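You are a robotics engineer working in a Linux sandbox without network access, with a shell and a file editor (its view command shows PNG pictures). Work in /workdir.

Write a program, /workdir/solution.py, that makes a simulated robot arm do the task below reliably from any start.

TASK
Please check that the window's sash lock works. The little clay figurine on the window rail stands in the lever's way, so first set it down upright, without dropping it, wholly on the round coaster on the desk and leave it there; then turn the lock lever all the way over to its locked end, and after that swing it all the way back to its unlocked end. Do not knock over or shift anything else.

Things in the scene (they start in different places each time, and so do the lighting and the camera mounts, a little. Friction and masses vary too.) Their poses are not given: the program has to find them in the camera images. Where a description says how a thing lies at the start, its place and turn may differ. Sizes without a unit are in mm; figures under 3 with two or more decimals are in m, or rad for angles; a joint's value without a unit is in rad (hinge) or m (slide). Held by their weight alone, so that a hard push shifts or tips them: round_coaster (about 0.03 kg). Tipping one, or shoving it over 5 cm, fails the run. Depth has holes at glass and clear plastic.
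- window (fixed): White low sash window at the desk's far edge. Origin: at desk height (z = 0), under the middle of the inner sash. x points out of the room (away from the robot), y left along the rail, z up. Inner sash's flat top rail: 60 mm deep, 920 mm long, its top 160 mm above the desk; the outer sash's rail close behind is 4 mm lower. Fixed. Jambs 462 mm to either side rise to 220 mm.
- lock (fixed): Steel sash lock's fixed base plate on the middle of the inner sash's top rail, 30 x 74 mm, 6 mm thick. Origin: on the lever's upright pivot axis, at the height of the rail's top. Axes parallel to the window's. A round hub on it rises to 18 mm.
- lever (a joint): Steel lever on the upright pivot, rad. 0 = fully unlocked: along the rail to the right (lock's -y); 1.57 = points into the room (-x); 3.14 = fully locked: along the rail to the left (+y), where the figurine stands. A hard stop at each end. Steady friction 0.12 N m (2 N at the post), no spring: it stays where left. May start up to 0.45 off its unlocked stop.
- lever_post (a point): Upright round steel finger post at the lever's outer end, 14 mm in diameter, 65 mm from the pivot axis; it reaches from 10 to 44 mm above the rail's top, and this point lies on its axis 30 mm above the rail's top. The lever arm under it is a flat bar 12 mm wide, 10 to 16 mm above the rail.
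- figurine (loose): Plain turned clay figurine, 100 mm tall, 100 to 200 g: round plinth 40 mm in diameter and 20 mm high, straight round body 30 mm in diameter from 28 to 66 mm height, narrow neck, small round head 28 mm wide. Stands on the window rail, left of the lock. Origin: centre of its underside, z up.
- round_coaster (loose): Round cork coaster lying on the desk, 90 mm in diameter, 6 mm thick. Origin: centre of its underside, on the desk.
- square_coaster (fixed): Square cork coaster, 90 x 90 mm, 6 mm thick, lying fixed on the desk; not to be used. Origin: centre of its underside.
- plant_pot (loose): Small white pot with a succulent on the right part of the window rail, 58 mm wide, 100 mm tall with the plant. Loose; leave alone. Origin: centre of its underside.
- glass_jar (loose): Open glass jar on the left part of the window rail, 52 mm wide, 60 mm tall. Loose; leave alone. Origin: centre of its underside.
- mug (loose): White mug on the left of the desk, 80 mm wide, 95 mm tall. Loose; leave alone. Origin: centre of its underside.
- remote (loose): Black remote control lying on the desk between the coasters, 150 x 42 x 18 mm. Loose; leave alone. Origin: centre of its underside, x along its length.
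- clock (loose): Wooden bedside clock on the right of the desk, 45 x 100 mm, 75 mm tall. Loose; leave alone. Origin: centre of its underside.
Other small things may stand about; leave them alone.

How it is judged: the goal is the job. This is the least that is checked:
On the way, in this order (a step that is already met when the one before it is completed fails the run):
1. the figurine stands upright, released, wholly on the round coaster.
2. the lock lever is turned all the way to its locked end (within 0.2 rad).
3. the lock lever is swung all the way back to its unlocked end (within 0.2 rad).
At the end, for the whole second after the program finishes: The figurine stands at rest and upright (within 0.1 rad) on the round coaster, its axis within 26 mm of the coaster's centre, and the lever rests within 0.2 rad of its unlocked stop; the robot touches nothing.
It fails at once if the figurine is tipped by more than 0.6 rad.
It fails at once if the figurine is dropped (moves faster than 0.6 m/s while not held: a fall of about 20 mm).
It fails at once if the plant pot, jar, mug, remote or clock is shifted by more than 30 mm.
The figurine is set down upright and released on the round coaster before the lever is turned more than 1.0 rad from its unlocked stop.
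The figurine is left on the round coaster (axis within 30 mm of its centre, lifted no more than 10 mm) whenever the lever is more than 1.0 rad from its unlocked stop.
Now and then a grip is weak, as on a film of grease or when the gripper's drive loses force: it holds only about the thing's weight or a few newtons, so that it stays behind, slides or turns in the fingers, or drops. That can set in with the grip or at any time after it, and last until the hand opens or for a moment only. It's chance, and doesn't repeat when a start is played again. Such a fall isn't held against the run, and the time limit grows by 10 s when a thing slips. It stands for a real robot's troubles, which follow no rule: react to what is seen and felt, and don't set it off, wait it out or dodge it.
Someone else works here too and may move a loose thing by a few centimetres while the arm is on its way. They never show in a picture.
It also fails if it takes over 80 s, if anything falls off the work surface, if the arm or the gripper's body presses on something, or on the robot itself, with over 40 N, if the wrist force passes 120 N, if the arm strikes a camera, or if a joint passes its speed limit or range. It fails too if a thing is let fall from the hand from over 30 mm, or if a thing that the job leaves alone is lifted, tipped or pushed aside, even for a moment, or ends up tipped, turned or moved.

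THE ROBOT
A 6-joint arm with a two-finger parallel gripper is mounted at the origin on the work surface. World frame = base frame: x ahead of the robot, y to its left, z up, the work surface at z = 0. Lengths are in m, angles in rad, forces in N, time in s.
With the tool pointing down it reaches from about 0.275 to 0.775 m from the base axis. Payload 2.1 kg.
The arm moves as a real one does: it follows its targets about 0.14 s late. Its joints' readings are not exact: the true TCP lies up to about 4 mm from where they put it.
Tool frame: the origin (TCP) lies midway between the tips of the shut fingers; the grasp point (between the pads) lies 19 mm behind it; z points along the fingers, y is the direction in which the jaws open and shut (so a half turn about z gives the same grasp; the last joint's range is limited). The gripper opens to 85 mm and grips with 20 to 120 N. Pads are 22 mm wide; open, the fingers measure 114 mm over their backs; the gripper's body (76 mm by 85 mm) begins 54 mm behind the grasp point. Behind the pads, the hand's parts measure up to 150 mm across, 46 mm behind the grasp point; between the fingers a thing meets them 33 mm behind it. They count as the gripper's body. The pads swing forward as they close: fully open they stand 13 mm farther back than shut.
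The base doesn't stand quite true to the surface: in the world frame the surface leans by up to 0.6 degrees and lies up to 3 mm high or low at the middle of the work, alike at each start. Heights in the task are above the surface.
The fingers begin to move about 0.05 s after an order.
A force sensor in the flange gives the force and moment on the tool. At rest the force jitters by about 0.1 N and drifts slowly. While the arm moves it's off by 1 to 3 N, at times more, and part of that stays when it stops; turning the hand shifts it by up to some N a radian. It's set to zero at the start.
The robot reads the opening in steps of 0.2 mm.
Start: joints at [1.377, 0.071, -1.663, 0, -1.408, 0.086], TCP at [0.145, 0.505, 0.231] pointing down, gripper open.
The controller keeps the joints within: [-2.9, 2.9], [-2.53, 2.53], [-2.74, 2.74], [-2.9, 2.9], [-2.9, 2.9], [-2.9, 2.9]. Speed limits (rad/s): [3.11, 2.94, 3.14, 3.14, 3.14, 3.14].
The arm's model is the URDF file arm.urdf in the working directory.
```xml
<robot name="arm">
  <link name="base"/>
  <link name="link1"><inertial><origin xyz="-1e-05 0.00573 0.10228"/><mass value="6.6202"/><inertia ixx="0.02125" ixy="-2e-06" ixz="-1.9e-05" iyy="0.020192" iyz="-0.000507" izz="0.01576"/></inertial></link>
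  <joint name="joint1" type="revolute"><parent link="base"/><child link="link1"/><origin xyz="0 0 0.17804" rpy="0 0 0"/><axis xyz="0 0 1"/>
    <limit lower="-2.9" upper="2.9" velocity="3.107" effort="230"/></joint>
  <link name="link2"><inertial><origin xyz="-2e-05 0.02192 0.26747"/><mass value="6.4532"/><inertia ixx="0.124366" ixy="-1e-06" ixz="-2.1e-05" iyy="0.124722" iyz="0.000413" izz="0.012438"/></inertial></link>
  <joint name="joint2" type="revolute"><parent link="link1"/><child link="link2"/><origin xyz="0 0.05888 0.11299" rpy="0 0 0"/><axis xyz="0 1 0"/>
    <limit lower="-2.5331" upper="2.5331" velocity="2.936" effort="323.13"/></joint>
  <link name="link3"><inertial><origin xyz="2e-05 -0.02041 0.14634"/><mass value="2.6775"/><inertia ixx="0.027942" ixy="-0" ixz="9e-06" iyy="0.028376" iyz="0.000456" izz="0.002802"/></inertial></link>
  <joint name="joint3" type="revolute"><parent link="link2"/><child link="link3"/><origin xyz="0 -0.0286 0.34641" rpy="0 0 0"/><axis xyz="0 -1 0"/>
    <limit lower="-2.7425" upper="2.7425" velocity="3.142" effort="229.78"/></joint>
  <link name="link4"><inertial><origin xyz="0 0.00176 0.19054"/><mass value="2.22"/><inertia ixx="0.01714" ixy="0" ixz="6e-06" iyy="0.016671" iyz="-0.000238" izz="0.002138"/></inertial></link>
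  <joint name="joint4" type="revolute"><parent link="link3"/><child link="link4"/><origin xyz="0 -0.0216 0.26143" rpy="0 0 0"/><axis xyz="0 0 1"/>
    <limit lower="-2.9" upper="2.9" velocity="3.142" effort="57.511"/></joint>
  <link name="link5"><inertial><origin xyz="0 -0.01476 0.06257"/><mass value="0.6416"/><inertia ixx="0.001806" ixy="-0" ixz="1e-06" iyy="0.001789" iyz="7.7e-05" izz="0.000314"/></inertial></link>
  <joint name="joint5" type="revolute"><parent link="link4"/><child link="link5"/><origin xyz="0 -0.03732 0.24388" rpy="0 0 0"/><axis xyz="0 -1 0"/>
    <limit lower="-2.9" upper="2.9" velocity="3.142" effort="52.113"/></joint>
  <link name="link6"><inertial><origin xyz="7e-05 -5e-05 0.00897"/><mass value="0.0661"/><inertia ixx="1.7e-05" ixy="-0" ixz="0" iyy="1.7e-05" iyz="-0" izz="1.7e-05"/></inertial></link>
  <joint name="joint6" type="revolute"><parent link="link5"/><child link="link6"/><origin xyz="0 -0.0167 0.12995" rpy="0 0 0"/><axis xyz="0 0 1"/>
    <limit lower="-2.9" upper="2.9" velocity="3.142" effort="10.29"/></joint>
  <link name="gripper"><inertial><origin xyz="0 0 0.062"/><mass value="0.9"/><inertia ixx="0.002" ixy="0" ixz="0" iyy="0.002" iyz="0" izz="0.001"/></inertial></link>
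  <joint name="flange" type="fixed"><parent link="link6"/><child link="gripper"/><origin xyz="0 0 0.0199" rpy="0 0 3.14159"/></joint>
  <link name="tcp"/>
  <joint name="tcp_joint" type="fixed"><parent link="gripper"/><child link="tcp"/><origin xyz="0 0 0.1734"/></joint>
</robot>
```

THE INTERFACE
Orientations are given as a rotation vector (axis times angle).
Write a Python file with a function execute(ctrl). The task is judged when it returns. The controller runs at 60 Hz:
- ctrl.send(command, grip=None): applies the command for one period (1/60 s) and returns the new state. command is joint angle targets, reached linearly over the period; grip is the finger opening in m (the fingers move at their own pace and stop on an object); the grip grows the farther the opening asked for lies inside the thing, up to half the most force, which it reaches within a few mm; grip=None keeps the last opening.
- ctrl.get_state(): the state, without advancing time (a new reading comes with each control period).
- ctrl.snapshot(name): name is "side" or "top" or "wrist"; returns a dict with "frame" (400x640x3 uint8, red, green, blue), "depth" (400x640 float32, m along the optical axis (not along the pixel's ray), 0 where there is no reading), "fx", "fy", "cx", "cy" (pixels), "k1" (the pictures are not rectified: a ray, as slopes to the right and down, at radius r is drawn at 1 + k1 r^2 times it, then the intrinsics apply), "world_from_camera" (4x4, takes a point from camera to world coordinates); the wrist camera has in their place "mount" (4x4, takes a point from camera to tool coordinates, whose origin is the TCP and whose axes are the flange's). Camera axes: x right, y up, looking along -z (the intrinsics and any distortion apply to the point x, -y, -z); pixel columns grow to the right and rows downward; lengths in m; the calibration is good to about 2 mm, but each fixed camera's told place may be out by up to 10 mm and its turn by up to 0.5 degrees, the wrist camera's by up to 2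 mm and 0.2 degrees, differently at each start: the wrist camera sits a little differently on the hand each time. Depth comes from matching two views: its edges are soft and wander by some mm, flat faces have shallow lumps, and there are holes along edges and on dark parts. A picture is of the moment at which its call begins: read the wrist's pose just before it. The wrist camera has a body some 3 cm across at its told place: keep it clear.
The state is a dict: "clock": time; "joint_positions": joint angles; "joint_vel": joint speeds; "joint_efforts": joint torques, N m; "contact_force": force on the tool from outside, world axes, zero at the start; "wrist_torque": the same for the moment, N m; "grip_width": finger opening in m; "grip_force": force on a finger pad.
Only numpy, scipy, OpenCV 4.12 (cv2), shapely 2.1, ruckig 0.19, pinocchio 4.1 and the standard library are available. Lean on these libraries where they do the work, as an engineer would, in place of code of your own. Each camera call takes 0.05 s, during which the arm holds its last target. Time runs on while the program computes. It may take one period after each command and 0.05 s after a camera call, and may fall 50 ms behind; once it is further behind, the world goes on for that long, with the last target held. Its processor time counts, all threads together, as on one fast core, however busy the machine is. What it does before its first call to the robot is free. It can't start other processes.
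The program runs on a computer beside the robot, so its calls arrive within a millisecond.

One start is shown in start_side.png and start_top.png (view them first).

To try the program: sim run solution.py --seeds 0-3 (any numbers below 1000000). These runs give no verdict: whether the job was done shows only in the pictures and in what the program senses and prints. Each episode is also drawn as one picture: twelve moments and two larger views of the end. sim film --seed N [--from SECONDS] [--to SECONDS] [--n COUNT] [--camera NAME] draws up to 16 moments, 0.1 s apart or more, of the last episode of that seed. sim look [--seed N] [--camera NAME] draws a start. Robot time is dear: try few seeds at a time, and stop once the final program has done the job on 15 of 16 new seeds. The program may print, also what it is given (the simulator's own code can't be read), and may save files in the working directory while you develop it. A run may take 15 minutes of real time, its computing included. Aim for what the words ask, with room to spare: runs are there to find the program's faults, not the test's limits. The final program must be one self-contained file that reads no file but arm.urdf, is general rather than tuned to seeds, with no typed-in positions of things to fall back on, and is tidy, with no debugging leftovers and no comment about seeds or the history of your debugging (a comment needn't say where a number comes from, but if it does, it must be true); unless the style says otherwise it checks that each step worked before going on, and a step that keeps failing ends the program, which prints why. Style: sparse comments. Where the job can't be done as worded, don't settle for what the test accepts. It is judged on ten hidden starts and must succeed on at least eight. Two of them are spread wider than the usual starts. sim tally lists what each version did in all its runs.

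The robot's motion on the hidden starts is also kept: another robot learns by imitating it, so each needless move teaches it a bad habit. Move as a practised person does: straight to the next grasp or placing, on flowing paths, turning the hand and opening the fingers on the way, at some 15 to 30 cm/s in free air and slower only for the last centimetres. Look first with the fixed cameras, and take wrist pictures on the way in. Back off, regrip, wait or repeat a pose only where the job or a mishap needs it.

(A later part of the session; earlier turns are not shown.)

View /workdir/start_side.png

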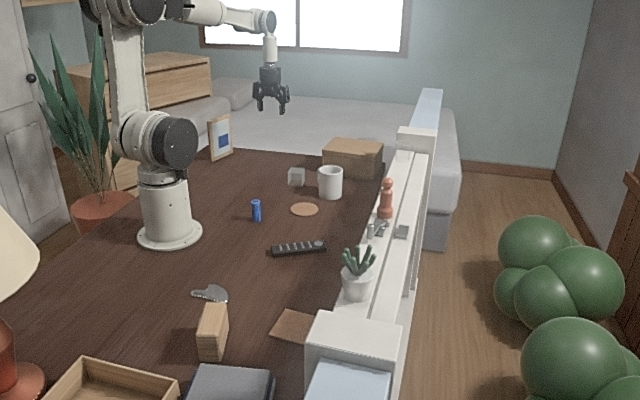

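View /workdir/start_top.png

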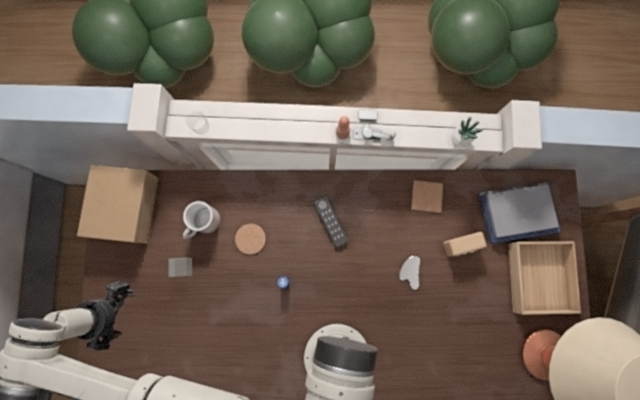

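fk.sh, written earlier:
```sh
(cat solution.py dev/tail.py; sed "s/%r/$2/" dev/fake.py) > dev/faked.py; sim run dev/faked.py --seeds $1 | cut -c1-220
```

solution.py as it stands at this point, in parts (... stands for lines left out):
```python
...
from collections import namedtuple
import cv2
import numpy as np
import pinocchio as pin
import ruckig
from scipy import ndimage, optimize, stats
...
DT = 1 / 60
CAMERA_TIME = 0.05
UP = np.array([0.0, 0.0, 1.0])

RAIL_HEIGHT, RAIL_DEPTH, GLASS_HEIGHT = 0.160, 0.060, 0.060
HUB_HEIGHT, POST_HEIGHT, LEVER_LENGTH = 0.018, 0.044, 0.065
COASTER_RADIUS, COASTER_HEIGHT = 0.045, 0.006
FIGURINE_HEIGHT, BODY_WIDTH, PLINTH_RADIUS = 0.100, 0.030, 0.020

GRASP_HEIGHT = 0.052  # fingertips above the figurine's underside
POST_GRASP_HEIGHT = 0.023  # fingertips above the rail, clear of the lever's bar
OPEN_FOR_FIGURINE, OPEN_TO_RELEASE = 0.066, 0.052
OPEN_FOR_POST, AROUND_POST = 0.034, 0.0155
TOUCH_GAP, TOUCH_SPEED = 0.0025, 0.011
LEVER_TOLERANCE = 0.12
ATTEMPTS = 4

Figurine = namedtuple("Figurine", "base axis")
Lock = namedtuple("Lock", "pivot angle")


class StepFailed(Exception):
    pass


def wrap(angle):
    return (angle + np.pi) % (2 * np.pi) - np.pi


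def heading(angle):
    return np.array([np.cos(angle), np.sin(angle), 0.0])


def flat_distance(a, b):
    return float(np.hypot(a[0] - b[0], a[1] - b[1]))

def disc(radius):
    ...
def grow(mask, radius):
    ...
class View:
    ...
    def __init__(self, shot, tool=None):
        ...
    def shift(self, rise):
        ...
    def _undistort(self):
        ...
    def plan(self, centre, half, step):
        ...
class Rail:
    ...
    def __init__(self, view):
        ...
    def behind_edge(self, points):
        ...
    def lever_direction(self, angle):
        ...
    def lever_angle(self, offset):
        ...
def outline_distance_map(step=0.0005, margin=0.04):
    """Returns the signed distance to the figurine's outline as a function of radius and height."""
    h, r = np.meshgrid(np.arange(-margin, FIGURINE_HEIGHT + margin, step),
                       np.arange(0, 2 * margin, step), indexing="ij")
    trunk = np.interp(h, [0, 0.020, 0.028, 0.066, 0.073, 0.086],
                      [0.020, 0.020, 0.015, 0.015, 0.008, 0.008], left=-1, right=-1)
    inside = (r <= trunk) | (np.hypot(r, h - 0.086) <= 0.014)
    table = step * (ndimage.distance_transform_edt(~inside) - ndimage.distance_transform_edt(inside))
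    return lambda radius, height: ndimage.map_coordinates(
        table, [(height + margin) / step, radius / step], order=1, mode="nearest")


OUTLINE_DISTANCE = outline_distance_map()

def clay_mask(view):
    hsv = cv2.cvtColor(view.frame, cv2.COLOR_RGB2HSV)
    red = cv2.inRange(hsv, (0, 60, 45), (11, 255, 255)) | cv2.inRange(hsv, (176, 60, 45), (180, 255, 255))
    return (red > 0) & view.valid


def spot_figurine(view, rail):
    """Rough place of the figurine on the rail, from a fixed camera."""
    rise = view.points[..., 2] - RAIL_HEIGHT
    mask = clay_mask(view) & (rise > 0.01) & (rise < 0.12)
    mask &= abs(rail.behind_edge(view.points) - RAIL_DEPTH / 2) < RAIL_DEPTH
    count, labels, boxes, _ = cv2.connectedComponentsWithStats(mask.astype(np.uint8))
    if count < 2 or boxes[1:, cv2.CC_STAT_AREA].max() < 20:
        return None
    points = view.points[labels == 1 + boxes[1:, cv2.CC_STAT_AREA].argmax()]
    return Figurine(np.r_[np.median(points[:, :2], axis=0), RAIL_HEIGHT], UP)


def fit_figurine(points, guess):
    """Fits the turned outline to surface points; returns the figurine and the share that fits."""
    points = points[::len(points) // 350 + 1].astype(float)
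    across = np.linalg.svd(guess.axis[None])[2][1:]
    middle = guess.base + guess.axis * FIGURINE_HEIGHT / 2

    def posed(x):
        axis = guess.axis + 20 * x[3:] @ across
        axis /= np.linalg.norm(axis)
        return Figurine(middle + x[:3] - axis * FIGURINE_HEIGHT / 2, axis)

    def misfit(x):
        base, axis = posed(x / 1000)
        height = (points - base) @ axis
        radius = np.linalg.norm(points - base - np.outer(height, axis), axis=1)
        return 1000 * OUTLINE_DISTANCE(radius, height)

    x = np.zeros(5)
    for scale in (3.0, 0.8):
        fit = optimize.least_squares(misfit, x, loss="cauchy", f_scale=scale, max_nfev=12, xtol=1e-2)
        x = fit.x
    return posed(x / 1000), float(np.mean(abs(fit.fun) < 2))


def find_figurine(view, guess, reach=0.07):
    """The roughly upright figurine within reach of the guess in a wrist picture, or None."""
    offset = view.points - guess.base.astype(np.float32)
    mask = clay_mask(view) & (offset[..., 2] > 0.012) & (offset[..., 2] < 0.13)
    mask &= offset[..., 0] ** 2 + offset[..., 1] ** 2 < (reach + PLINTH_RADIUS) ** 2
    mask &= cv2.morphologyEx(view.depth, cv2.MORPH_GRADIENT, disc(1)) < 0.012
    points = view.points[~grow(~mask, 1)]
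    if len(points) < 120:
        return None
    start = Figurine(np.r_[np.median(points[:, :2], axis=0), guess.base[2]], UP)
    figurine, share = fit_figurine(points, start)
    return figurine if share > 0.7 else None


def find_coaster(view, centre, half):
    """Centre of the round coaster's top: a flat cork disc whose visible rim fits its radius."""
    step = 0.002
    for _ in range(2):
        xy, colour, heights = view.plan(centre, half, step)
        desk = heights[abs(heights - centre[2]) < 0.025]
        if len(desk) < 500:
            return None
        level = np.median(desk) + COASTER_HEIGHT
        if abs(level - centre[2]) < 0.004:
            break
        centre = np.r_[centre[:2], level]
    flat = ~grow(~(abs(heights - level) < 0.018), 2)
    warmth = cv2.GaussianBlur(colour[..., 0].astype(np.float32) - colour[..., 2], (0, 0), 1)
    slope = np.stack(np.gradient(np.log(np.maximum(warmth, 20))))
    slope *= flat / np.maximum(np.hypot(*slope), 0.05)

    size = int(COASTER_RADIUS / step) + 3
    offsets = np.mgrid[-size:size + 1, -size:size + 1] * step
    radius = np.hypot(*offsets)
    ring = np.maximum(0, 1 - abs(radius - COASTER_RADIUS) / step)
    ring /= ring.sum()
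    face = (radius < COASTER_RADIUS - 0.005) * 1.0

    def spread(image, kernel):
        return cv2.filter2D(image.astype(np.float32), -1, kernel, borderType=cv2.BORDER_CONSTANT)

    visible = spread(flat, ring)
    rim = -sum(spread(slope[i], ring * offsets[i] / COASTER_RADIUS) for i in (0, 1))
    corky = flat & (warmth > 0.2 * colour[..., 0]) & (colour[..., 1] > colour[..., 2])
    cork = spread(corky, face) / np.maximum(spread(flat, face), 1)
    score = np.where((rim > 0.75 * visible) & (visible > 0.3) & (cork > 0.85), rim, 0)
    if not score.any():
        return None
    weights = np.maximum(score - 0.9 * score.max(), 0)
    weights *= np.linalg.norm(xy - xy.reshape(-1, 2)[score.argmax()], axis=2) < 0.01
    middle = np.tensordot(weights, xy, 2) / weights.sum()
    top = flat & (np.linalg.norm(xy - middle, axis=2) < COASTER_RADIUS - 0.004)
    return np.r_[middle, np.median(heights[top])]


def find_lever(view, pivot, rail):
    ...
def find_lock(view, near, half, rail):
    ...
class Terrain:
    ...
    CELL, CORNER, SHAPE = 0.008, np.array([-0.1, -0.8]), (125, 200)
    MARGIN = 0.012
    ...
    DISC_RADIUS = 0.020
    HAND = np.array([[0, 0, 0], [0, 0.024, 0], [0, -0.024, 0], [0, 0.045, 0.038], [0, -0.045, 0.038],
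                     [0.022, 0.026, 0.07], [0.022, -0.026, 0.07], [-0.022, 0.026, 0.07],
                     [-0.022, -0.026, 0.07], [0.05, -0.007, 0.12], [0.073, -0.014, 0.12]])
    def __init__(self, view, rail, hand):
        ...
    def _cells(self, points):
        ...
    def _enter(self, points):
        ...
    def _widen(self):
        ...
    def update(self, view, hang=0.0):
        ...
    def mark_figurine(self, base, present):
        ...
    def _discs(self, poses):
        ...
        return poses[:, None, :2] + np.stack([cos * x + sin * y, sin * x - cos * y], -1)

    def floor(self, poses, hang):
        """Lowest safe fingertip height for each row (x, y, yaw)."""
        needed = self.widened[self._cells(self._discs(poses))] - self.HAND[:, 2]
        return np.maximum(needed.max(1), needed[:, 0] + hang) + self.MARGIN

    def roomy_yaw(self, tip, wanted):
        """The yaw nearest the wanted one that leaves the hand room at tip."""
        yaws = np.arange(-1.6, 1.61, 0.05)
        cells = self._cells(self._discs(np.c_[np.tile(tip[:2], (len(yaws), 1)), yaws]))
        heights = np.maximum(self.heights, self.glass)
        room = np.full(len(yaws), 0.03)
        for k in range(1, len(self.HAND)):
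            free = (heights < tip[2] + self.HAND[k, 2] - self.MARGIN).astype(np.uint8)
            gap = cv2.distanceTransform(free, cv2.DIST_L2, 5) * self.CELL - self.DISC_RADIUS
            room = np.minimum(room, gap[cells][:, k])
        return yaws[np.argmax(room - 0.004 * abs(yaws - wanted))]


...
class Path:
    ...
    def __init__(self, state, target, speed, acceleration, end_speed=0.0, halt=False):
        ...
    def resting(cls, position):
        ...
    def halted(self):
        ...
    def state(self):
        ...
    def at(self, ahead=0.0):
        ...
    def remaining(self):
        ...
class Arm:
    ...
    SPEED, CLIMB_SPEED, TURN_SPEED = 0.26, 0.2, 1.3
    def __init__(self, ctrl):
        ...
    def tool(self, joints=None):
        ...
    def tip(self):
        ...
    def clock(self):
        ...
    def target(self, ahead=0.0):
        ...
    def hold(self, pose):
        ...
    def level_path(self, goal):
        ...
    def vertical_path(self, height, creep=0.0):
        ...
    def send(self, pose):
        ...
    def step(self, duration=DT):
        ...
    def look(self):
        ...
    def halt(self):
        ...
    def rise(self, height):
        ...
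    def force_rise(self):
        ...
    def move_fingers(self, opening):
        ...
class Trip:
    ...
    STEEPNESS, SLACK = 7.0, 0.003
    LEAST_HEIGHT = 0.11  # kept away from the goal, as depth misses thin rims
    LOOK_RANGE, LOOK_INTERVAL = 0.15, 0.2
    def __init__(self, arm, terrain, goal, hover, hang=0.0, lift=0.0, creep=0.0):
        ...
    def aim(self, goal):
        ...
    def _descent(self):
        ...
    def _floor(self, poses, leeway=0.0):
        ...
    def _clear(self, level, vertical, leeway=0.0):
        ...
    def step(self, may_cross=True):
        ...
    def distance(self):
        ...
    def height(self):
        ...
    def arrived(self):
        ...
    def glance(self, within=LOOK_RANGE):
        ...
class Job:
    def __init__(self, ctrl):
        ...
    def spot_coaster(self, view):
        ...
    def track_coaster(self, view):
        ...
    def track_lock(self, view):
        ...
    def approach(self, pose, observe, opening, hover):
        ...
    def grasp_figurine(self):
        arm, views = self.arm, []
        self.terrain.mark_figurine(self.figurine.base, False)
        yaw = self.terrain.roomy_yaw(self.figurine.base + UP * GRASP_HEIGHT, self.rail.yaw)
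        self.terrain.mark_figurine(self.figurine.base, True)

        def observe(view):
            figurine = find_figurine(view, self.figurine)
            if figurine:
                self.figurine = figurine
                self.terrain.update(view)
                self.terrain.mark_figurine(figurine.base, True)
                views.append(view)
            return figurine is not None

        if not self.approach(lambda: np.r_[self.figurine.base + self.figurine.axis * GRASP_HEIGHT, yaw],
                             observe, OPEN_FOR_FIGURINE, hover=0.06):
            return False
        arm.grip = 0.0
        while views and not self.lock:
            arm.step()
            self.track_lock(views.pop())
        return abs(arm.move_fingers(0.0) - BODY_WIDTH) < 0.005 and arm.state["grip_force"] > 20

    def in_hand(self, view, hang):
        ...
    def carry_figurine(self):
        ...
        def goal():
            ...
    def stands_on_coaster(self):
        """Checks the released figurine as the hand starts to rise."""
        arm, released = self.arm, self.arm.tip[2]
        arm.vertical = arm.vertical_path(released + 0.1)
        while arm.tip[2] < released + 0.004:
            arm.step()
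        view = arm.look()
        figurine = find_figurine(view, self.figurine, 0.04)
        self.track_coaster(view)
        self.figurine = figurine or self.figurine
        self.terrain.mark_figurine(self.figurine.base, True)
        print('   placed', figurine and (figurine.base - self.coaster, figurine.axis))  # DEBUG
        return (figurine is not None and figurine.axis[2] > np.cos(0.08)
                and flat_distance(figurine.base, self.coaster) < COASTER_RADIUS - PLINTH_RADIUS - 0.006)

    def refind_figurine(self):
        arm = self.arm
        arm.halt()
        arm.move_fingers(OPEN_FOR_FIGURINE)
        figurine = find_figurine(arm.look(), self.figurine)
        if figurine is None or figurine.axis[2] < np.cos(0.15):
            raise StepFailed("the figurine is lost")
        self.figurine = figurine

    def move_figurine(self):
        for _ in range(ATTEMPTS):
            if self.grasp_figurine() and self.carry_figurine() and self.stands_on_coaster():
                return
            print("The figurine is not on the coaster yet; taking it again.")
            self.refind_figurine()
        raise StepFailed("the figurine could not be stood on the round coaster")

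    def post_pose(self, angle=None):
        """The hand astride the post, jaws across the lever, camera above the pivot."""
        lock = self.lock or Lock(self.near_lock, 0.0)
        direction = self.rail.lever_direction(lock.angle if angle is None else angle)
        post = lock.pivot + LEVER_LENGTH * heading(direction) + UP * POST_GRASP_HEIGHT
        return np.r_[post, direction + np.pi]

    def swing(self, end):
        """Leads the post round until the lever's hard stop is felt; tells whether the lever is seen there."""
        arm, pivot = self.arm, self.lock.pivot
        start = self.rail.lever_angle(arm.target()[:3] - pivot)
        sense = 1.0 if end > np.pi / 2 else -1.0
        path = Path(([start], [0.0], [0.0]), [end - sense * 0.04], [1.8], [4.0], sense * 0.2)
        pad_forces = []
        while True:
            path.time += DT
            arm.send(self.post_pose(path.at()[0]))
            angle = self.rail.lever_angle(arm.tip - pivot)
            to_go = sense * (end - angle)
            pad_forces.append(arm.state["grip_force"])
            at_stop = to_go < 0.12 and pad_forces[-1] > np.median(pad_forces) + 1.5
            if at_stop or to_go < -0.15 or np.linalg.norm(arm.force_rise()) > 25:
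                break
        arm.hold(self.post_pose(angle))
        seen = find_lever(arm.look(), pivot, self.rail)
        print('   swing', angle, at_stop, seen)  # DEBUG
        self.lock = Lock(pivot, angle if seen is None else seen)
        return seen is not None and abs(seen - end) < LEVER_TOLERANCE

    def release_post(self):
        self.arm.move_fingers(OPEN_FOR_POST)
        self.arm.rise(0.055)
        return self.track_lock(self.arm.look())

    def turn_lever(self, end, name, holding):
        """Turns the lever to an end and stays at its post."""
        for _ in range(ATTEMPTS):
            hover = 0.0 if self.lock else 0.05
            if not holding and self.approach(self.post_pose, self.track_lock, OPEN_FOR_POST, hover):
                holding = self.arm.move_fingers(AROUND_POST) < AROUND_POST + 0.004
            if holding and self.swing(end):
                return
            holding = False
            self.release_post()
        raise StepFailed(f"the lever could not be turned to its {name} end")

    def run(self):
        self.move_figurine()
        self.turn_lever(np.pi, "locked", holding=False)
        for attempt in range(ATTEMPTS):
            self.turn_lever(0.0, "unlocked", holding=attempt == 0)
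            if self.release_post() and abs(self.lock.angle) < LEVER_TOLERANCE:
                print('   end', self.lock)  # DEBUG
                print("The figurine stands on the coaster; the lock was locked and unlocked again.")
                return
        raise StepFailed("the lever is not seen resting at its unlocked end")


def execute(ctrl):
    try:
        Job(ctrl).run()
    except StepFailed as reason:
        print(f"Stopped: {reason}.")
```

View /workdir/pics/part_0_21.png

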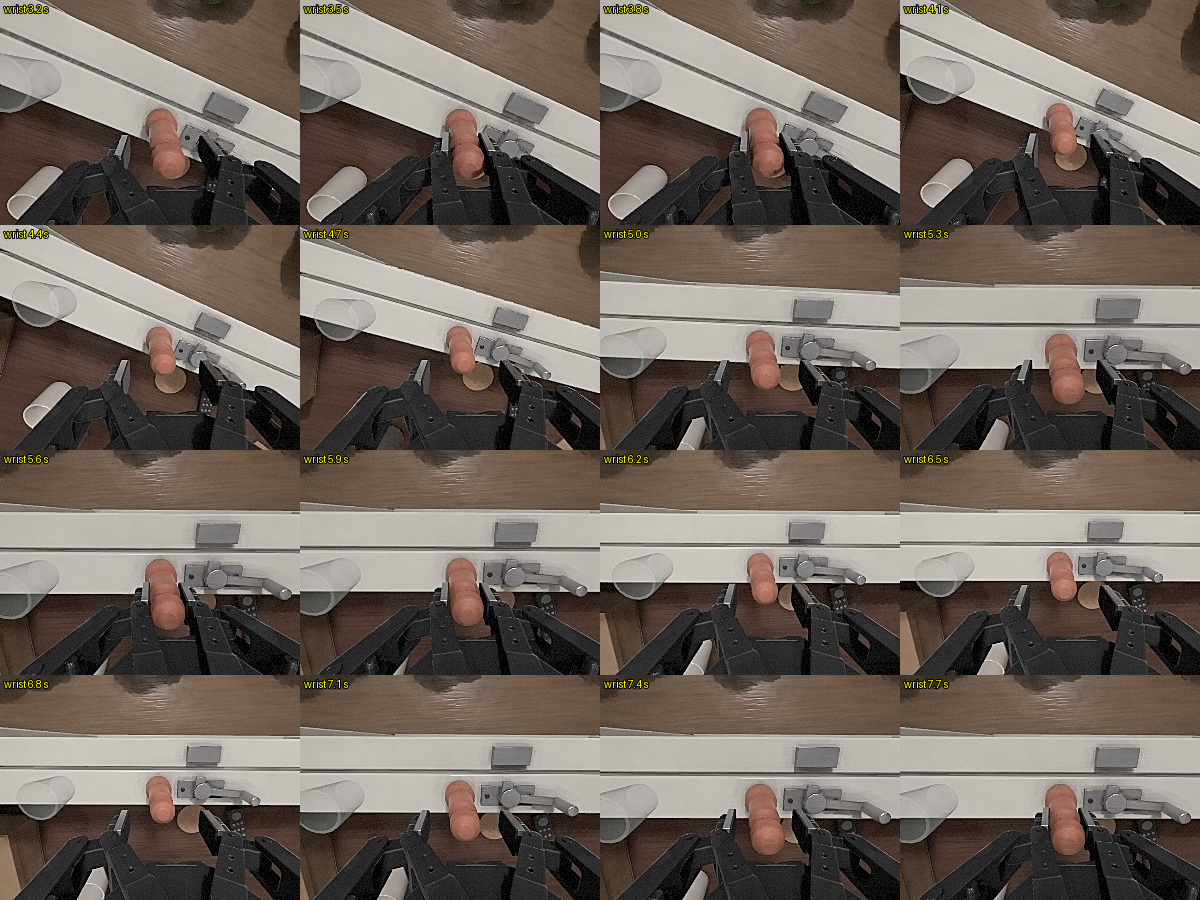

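```bash
cd /workdir; python3 - <<'E'
s=open('solution.py').read()
def rep(a,b):
    global s
    assert a in s,a
    s=s.replace(a,b)
rep("ATTEMPTS = 4","ATTEMPTS = 6")
open('solution.py','w').write(s)
E
sh dev/fk.sh 22-23 "(1.3,1.6,0.04)"
```

```text
seed 22: ran (7.1 s)
  peaks (forces smoothed over 0.04 s; joint_speed as a share of its limit): {'wrist_N': 11.86, 'joint_speed': 0.31}
  printed:
       hand 5.03 None [ 0.4077 -0.1926  0.0059]
       hand 5.23 None [ 0.4077 -0.1926  0.0059]
    The figurine is not on the coaster yet; taking it again.
    Stopped: the figurine is lost.
    data/r_7eeb.pkl gaps [] min held width 0.016717
seed 23: ran (7.2 s)
  peaks (forces smoothed over 0.04 s; joint_speed as a share of its limit): {'wrist_N': 11.92, 'joint_speed': 0.26}; upsets: ['round_coaster was moved 27 mm at 1.4 s']
  printed:
       hand 5.13 None [0.403  0.3309 0.0136]
       hand 5.33 None [0.4042 0.3303 0.0136]
    The figurine is not on the coaster yet; taking it again.
    Stopped: the figurine is lost.
    data/r_a19f.pkl gaps [] min held width 0.016717
seed 22 drawn, picture: /workdir/pics/film_46_22.png
seed 23 drawn, picture: /workdir/pics/film_46_23.png
2 run
```

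View /workdir/pics/film_46_22.png

View /workdir/pics/film_46_23.png

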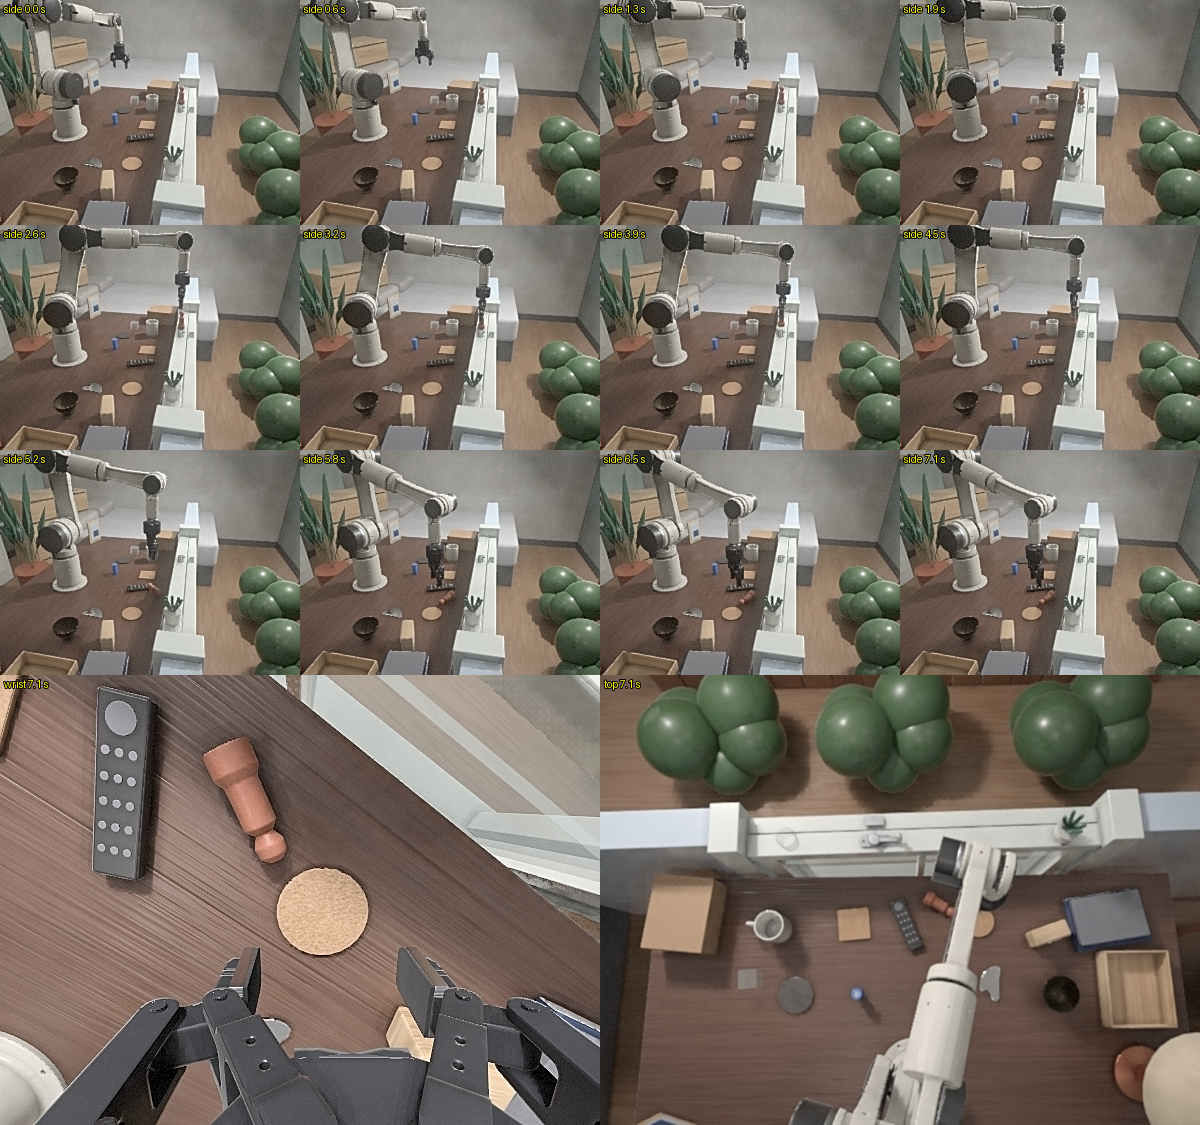

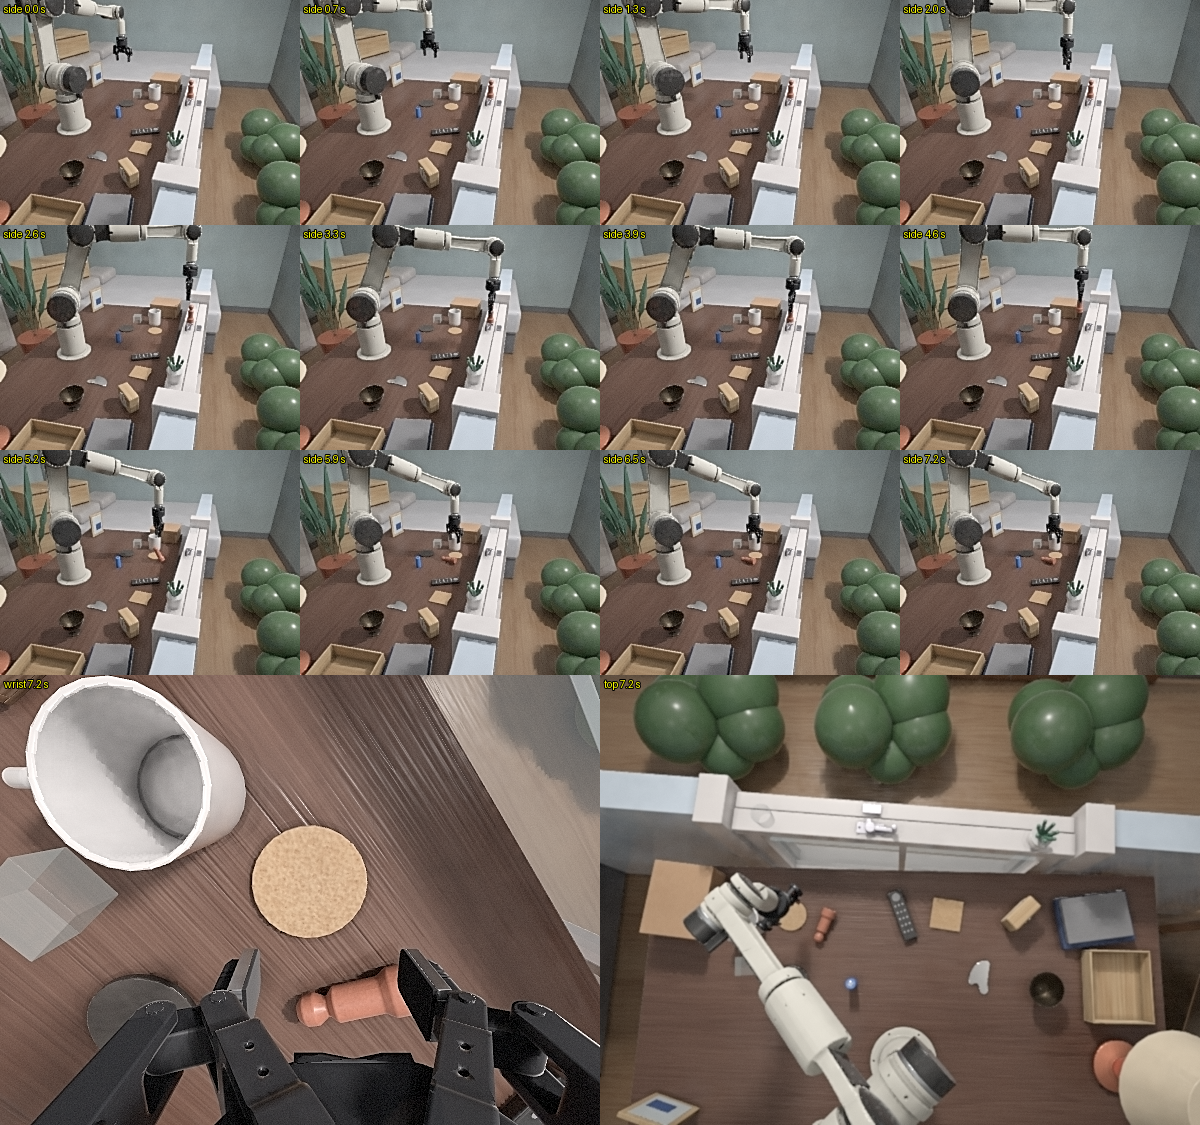

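```bash
cd /workdir; cp solution.py dev/v_before_fall.py; python3 - <<'E'
s=open('solution.py').read()
def rep(a,b):
    global s
    assert a in s,a
    s=s.replace(a,b)
a=s.index("def spot_figurine");b=s.index("def fit_figurine")
s=s[:a]+'''def largest_blob(view, mask):
    count, labels, boxes, _ = cv2.connectedComponentsWithStats(mask.astype(np.uint8))
    if count < 2:
        return np.empty((0, 3))
    return view.points[labels == 1 + boxes[1:, cv2.CC_STAT_AREA].argmax()]


def clay_blob(view, rail, desk_too):
    """The points of the largest clay-coloured thing on the rail, and what it rests on."""
    x, y, z = np.moveaxis(view.points, 2, 0)
    behind = rail.behind_edge(view.points)
    place = (abs(behind - RAIL_DEPTH / 2) < 1.5 * RAIL_DEPTH) & (abs(z - RAIL_HEIGHT - 0.07) < 0.055)
    if desk_too:
        place |= (behind < 0) & (x > 0.15) & (abs(y) < 0.5) & (abs(z - 0.07) < 0.05)
    vivid = view.frame[..., 0].astype(np.int16) - view.frame[..., 1] > 25
    points = largest_blob(view, clay_mask(view) & vivid & place)
    return points, RAIL_HEIGHT if np.any(points[:, 2] > RAIL_HEIGHT) else 0.0


def spot_figurine(view, rail, desk_too=False):
    """Rough place of the figurine from a fixed camera, or None."""
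    points, support = clay_blob(view, rail, desk_too)
    return Figurine(np.r_[np.median(points[:, :2], axis=0), support], UP) if len(points) >= 20 else None


'''+s[b:]
rep("on the rail, and what it rests on","on the rail (or desk), and its support's height")
a=s.index("def find_figurine");b=s.index("def find_coaster")
s=s[:a]+'''def find_figurine(view, guess, reach=0.07):
    """The figurine near the guessed pose in a wrist picture, or None."""
    lean = np.hypot(*guess.axis[:2])
    middle = guess.at(0.045)
    offset = view.points - np.float32([*middle[:2], guess.base[2] - lean * PLINTH_RADIUS])
    mask = clay_mask(view) & (offset[..., 2] > 0.012) & (offset[..., 2] < 0.13)
    mask &= offset[..., 0] ** 2 + offset[..., 1] ** 2 < (reach + PLINTH_RADIUS + 0.04 * lean) ** 2
    mask &= cv2.morphologyEx(view.depth, cv2.MORPH_GRADIENT, disc(1)) < 0.012
    points = view.points[~grow(~mask, 1)]
    if len(points) < 120:
        return None
    shift = np.r_[np.median(points[:, :2], axis=0) - middle[:2], 0]
    figurine, share = fit_figurine(points, Figurine(guess.base + shift, guess.axis))
    return figurine if share > 0.7 else None


def search_figurine(view, rail):
    """The figurine anywhere in a wrist picture, standing or lying, or None."""
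    points, support = clay_blob(view, rail, True)
    if len(points) < 200:
        return None
    centre = np.median(points, axis=0).astype(float)
    along = np.r_[np.linalg.svd(points[:, :2] - centre[:2], full_matrices=False)[2][0], 0]
    guesses = [Figurine(np.r_[centre[:2], support], UP)]
    guesses += [Figurine(centre - 0.012 * UP - 0.045 * axis, axis) for axis in (along, -along)]
    figurine, share = max((fit_figurine(points, guess) for guess in guesses), key=lambda fit: fit[1])
    return figurine if share > 0.7 else None


'''+s[b:]
rep('''Figurine = namedtuple("Figurine", "base axis")
Lock = namedtuple("Lock", "pivot angle")

''','''Lock = namedtuple("Lock", "pivot angle")


class Figurine(namedtuple("Figurine", "base axis")):
    def at(self, height):
        return self.base + self.axis * height

    @property
    def tilt(self):
        return np.arccos(np.clip(self.axis[2], -1, 1))

''')
rep("middle = guess.base + guess.axis * FIGURINE_HEIGHT / 2","middle = guess.at(FIGURINE_HEIGHT / 2)")
rep("FIGURINE_HEIGHT, BODY_WIDTH, PLINTH_RADIUS = 0.100, 0.030, 0.020","FIGURINE_HEIGHT, BODY_WIDTH, PLINTH_RADIUS = 0.100, 0.030, 0.020\nHEAD_HEIGHT, HEAD_RADIUS = 0.086, 0.014")
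rep("np.hypot(r, h - 0.086) <= 0.014","np.hypot(r, h - HEAD_HEIGHT) <= HEAD_RADIUS")
rep('''    def roomy_yaw(self, tip, wanted):
        """The yaw nearest the wanted one that leaves the hand room at tip."""
        yaws = np.arange(-1.6, 1.61, 0.05)
''','''    def room(self, tip, yaws):
        """The gap between the hand at tip and the things round it, for each yaw."""
''')
rep('''        return yaws[np.argmax(room - 0.004 * abs(yaws - wanted))]''','''        return room

    def roomy_yaw(self, tip, wanted):
        yaws = np.r_[wanted, np.arange(-1.6, 1.61, 0.05)]
        return yaws[np.argmax(self.room(tip, yaws) - 0.004 * abs(yaws - wanted))]''')
a=s.index("    def refind_figurine");b=s.index("    def move_figurine")
s=s[:a]+'''    def refind_figurine(self):
        """Opens the hand and looks for the figurine until it is seen at rest."""
        arm, last = self.arm, None
        arm.halt()
        arm.move_fingers(OPEN_FOR_FIGURINE)
        for _ in range(3 * ATTEMPTS):
            view = arm.look()
            figurine = search_figurine(view, self.rail)
            print('   search', round(arm.clock, 2), figurine)  # DEBUG
            if figurine:
                stands = figurine.tilt < 0.06
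                if stands or (last and np.linalg.norm(figurine.at(0.05) - last.at(0.05)) < 0.002):
                    self.terrain.update(view)
                    self.figurine = figurine
                    return
                for _ in range(10):
                    arm.step()
            else:
                self.go_to_viewpoint()
            last = figurine
        raise StepFailed("the figurine is not found at rest")

    def go_to_viewpoint(self):
        arm = self.arm
        spots = (spot_figurine(View(self.ctrl.snapshot(name)), self.rail, True) for name in ("top", "side"))
        spot = next(filter(None, spots), None)
        x, y, _, yaw = arm.target()
        if spot:
            x, y = spot.base[:2]
        else:
            yaw -= np.copysign(1.2, yaw)
        height = max(self.terrain.floor(np.array([[x, y, yaw]]), 0.0)[0], 0.17 if spot else 0.27)
        trip = Trip(arm, self.terrain, [x, y, height, yaw], hover=0.0)
        while not trip.arrived:
            trip.step()

    def raise_figurine(self):
        """Lifts the fallen figurine lightly by its round head, so that it swings upright in the fingers."""
        arm, terrain = self.arm, self.terrain
        tip = lambda: self.figurine.at(HEAD_HEIGHT) - UP * 0.008
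        along = lambda: np.arctan2(self.figurine.axis[1], self.figurine.axis[0])
        terrain.mark_figurine(self.figurine.at(0.07) - UP * PLINTH_RADIUS, False)
        azimuth = np.arctan2(tip()[1], tip()[0])
        yaws = azimuth + wrap(along() - azimuth + np.array([0, np.pi]))
        room = np.where(abs(yaws - azimuth) < 2.75, terrain.room(tip() + UP * terrain.MARGIN, yaws), -1)
        print('   room', yaws, room)  # DEBUG
        if room.max() < -0.008 or self.figurine.base[2] > RAIL_HEIGHT:
            raise StepFailed("the figurine has fallen where the hand cannot take it")
        yaw = yaws[np.argmax(room - 0.004 * abs(yaws - arm.target()[3]))]

        def observe(view):
            figurine = find_figurine(view, self.figurine, 0.03)
            self.figurine = figurine or self.figurine
            return figurine is not None

        if not self.approach(lambda: np.r_[tip(), yaw + wrap(2 * (along() - yaw)) / 2],
                             observe, OPEN_FOR_HEAD, hover=0.0):
            return False
        arm.move_fingers(2 * HEAD_RADIUS + 0.001)
        while arm.state["grip_force"] < PIVOT_GRIP:
            if arm.grip < HEAD_RADIUS:
                return False
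            arm.grip -= 5e-5
            arm.step()
        start, towards_plinth = arm.target(), heading(along() + np.pi)
        path = Path(([0.0], [0.0], [0.0]), [np.pi / 2], [1.3], [3.0])
        while path.remaining:
            path.time += DT
            angle = path.at()[0]
            arm.send(start + np.r_[HEAD_HEIGHT * ((1 - np.cos(angle)) * towards_plinth + np.sin(angle) * UP), 0])
        arm.hold(start + np.r_[HEAD_HEIGHT * (towards_plinth + UP), 0])
        for k in range(6):  # DEBUG
            for _ in range(8): arm.step()  # DEBUG
            self.in_hand(arm.look(), 0.078); print(arm.grip, arm.state['grip_width'], arm.state['grip_force'])  # DEBUG
        raise StepFailed('test')  # DEBUG

'''+s[b:]
rep("""            if self.grasp_figurine() and self.carry""","""            take = self.grasp_figurine if self.figurine.tilt < 0.5 else self.raise_figurine
            if take() and self.carry""")
rep("OPEN_FOR_FIGURINE, OPEN_TO_RELEASE = 0.066, 0.052","OPEN_FOR_FIGURINE, OPEN_FOR_HEAD, OPEN_TO_RELEASE = 0.066, 0.044, 0.052\nPIVOT_GRIP = 4.0  # pad force that holds the head but lets it turn")
rep("self.figurine.base + self.figurine.axis * GRASP_HEIGHT","self.figurine.at(GRASP_HEIGHT)")
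rep("figurine.axis[2] > np.cos(0.08)","figurine.tilt < 0.08")
open('solution.py','w').write(s)
E
sh dev/fk.sh 22-23 "(1.3,1.6,0.04)"
```

```text
seed 22: stopped at 19.67 s: the program stopped with an error, or used up its computing time (19.67 s)
  peaks (forces smoothed over 0.04 s; joint_speed as a share of its limit): {'wrist_N': 16.48, 'joint_speed': 0.62}
  printed:
    Traceback (most recent call last):
      File "/workdir/dev/faked.py", line 944, in execute
        _p.dump((r.log,r.shots),open(name,'wb'))
        ~~~~~~~^^^^^^^^^^^^^^^^^^^^^^^^^^^^^^^^^
    OSError: [Errno 27] File too large
       hand 4.83 (array([-0.0003, -0.    , -0.0606]), array([ 0.0029, -0.0056])) [ 0.4077 -0.1926  0.0059]
       hand 5.03 None [ 0.4077 -0.1926  0.0059]
    The figurine is not on the coaster yet; taking it again.
       search 5.62 Figurine(base=array([ 0.5093, -0.0077,  0.0031]), axis=array([0.0508, 0.0015, 0.9987]))
       touch 0.0007761895718993279 0.7 [-2.2814 -0.2675 11.0608]
       placed (array([-0.0003, -0.0014,  0.0007]), array([-0.0017,  0.0057,  1.    ]))
       swing 3.150964288302897 True 3.1336021494527593
       swing -0.019537445094965022 True -0.010270178184408785
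       end Lock(pivot=array([0.6024, 0.0954, 0.1629]), angle=-0.001641875945014526)
    The figurine stands on the coaster; the lock was locked and unlocked again.
    data/r_7eeb.pkl gaps [] min held width 0.021755
seed 23: ran (12.97 s)
  peaks (forces smoothed over 0.04 s; joint_speed as a share of its limit): {'wrist_N': 11.56, 'joint_speed': 0.45}; upsets: ['round_coaster was moved 27 mm at 1.4 s']
  printed:
       hand 5.15 None [0.403  0.3309 0.0136]
       hand 5.35 None [0.4042 0.3302 0.0136]
    The figurine is not on the coaster yet; taking it again.
       search 5.87 Figurine(base=array([0.4303, 0.2669, 0.0276]), axis=array([-0.9854,  0.1439, -0.091 ]))
       search 6.1 Figurine(base=array([0.4307, 0.2663, 0.0279]), axis=array([-0.9842,  0.1504, -0.0929]))
       room [ 2.9899 -0.1517] [0.0024 0.0024]
       hand 10.62 (array([ 0.0077, -0.0011, -0.0762]), array([-0.069 ,  0.0098])) [0.4043 0.3301 0.0135]
    0.026399999999999927 0.026564 5.57279120424937
       hand 10.82 (array([ 0.0057, -0.001 , -0.0764]), array([-0.0473,  0.009 ])) [0.4043 0.3301 0.0135]
    0.026399999999999927 0.026564 5.572190466045868
       hand 11.02 (array([ 0.0042, -0.0007, -0.0766]), array([-0.0274,  0.0057])) [0.4043 0.3301 0.0135]
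    0.026399999999999927 0.026564 5.571994245474343
       hand 11.22 (array([ 0.0049, -0.0004, -0.0764]), array([-0.0389, -0.0008])) [0.4043 0.3301 0.0135]
    0.026399999999999927 0.026564 5.572766940822476
       hand 11.42 (array([ 0.0067, -0.0009, -0.0765]), array([-0.0596,  0.0051])) [0.4043 0.3301 0.0135]
    0.026399999999999927 0.026564 5.572549599819467
       hand 11.62 (array([ 0.0072, -0.0011, -0.0763]), array([-0.0651,  0.0078])) [0.4043 0.3301 0.0135]
    0.026399999999999927 0.026564 5.57296790786495
    Stopped: test.
    data/r_a19f.pkl gaps [] min held width 0.016717
seed 22 drawn, picture: /workdir/pics/film_48_22.png
seed 23 drawn, picture: /workdir/pics/film_48_23.png
2 run
```

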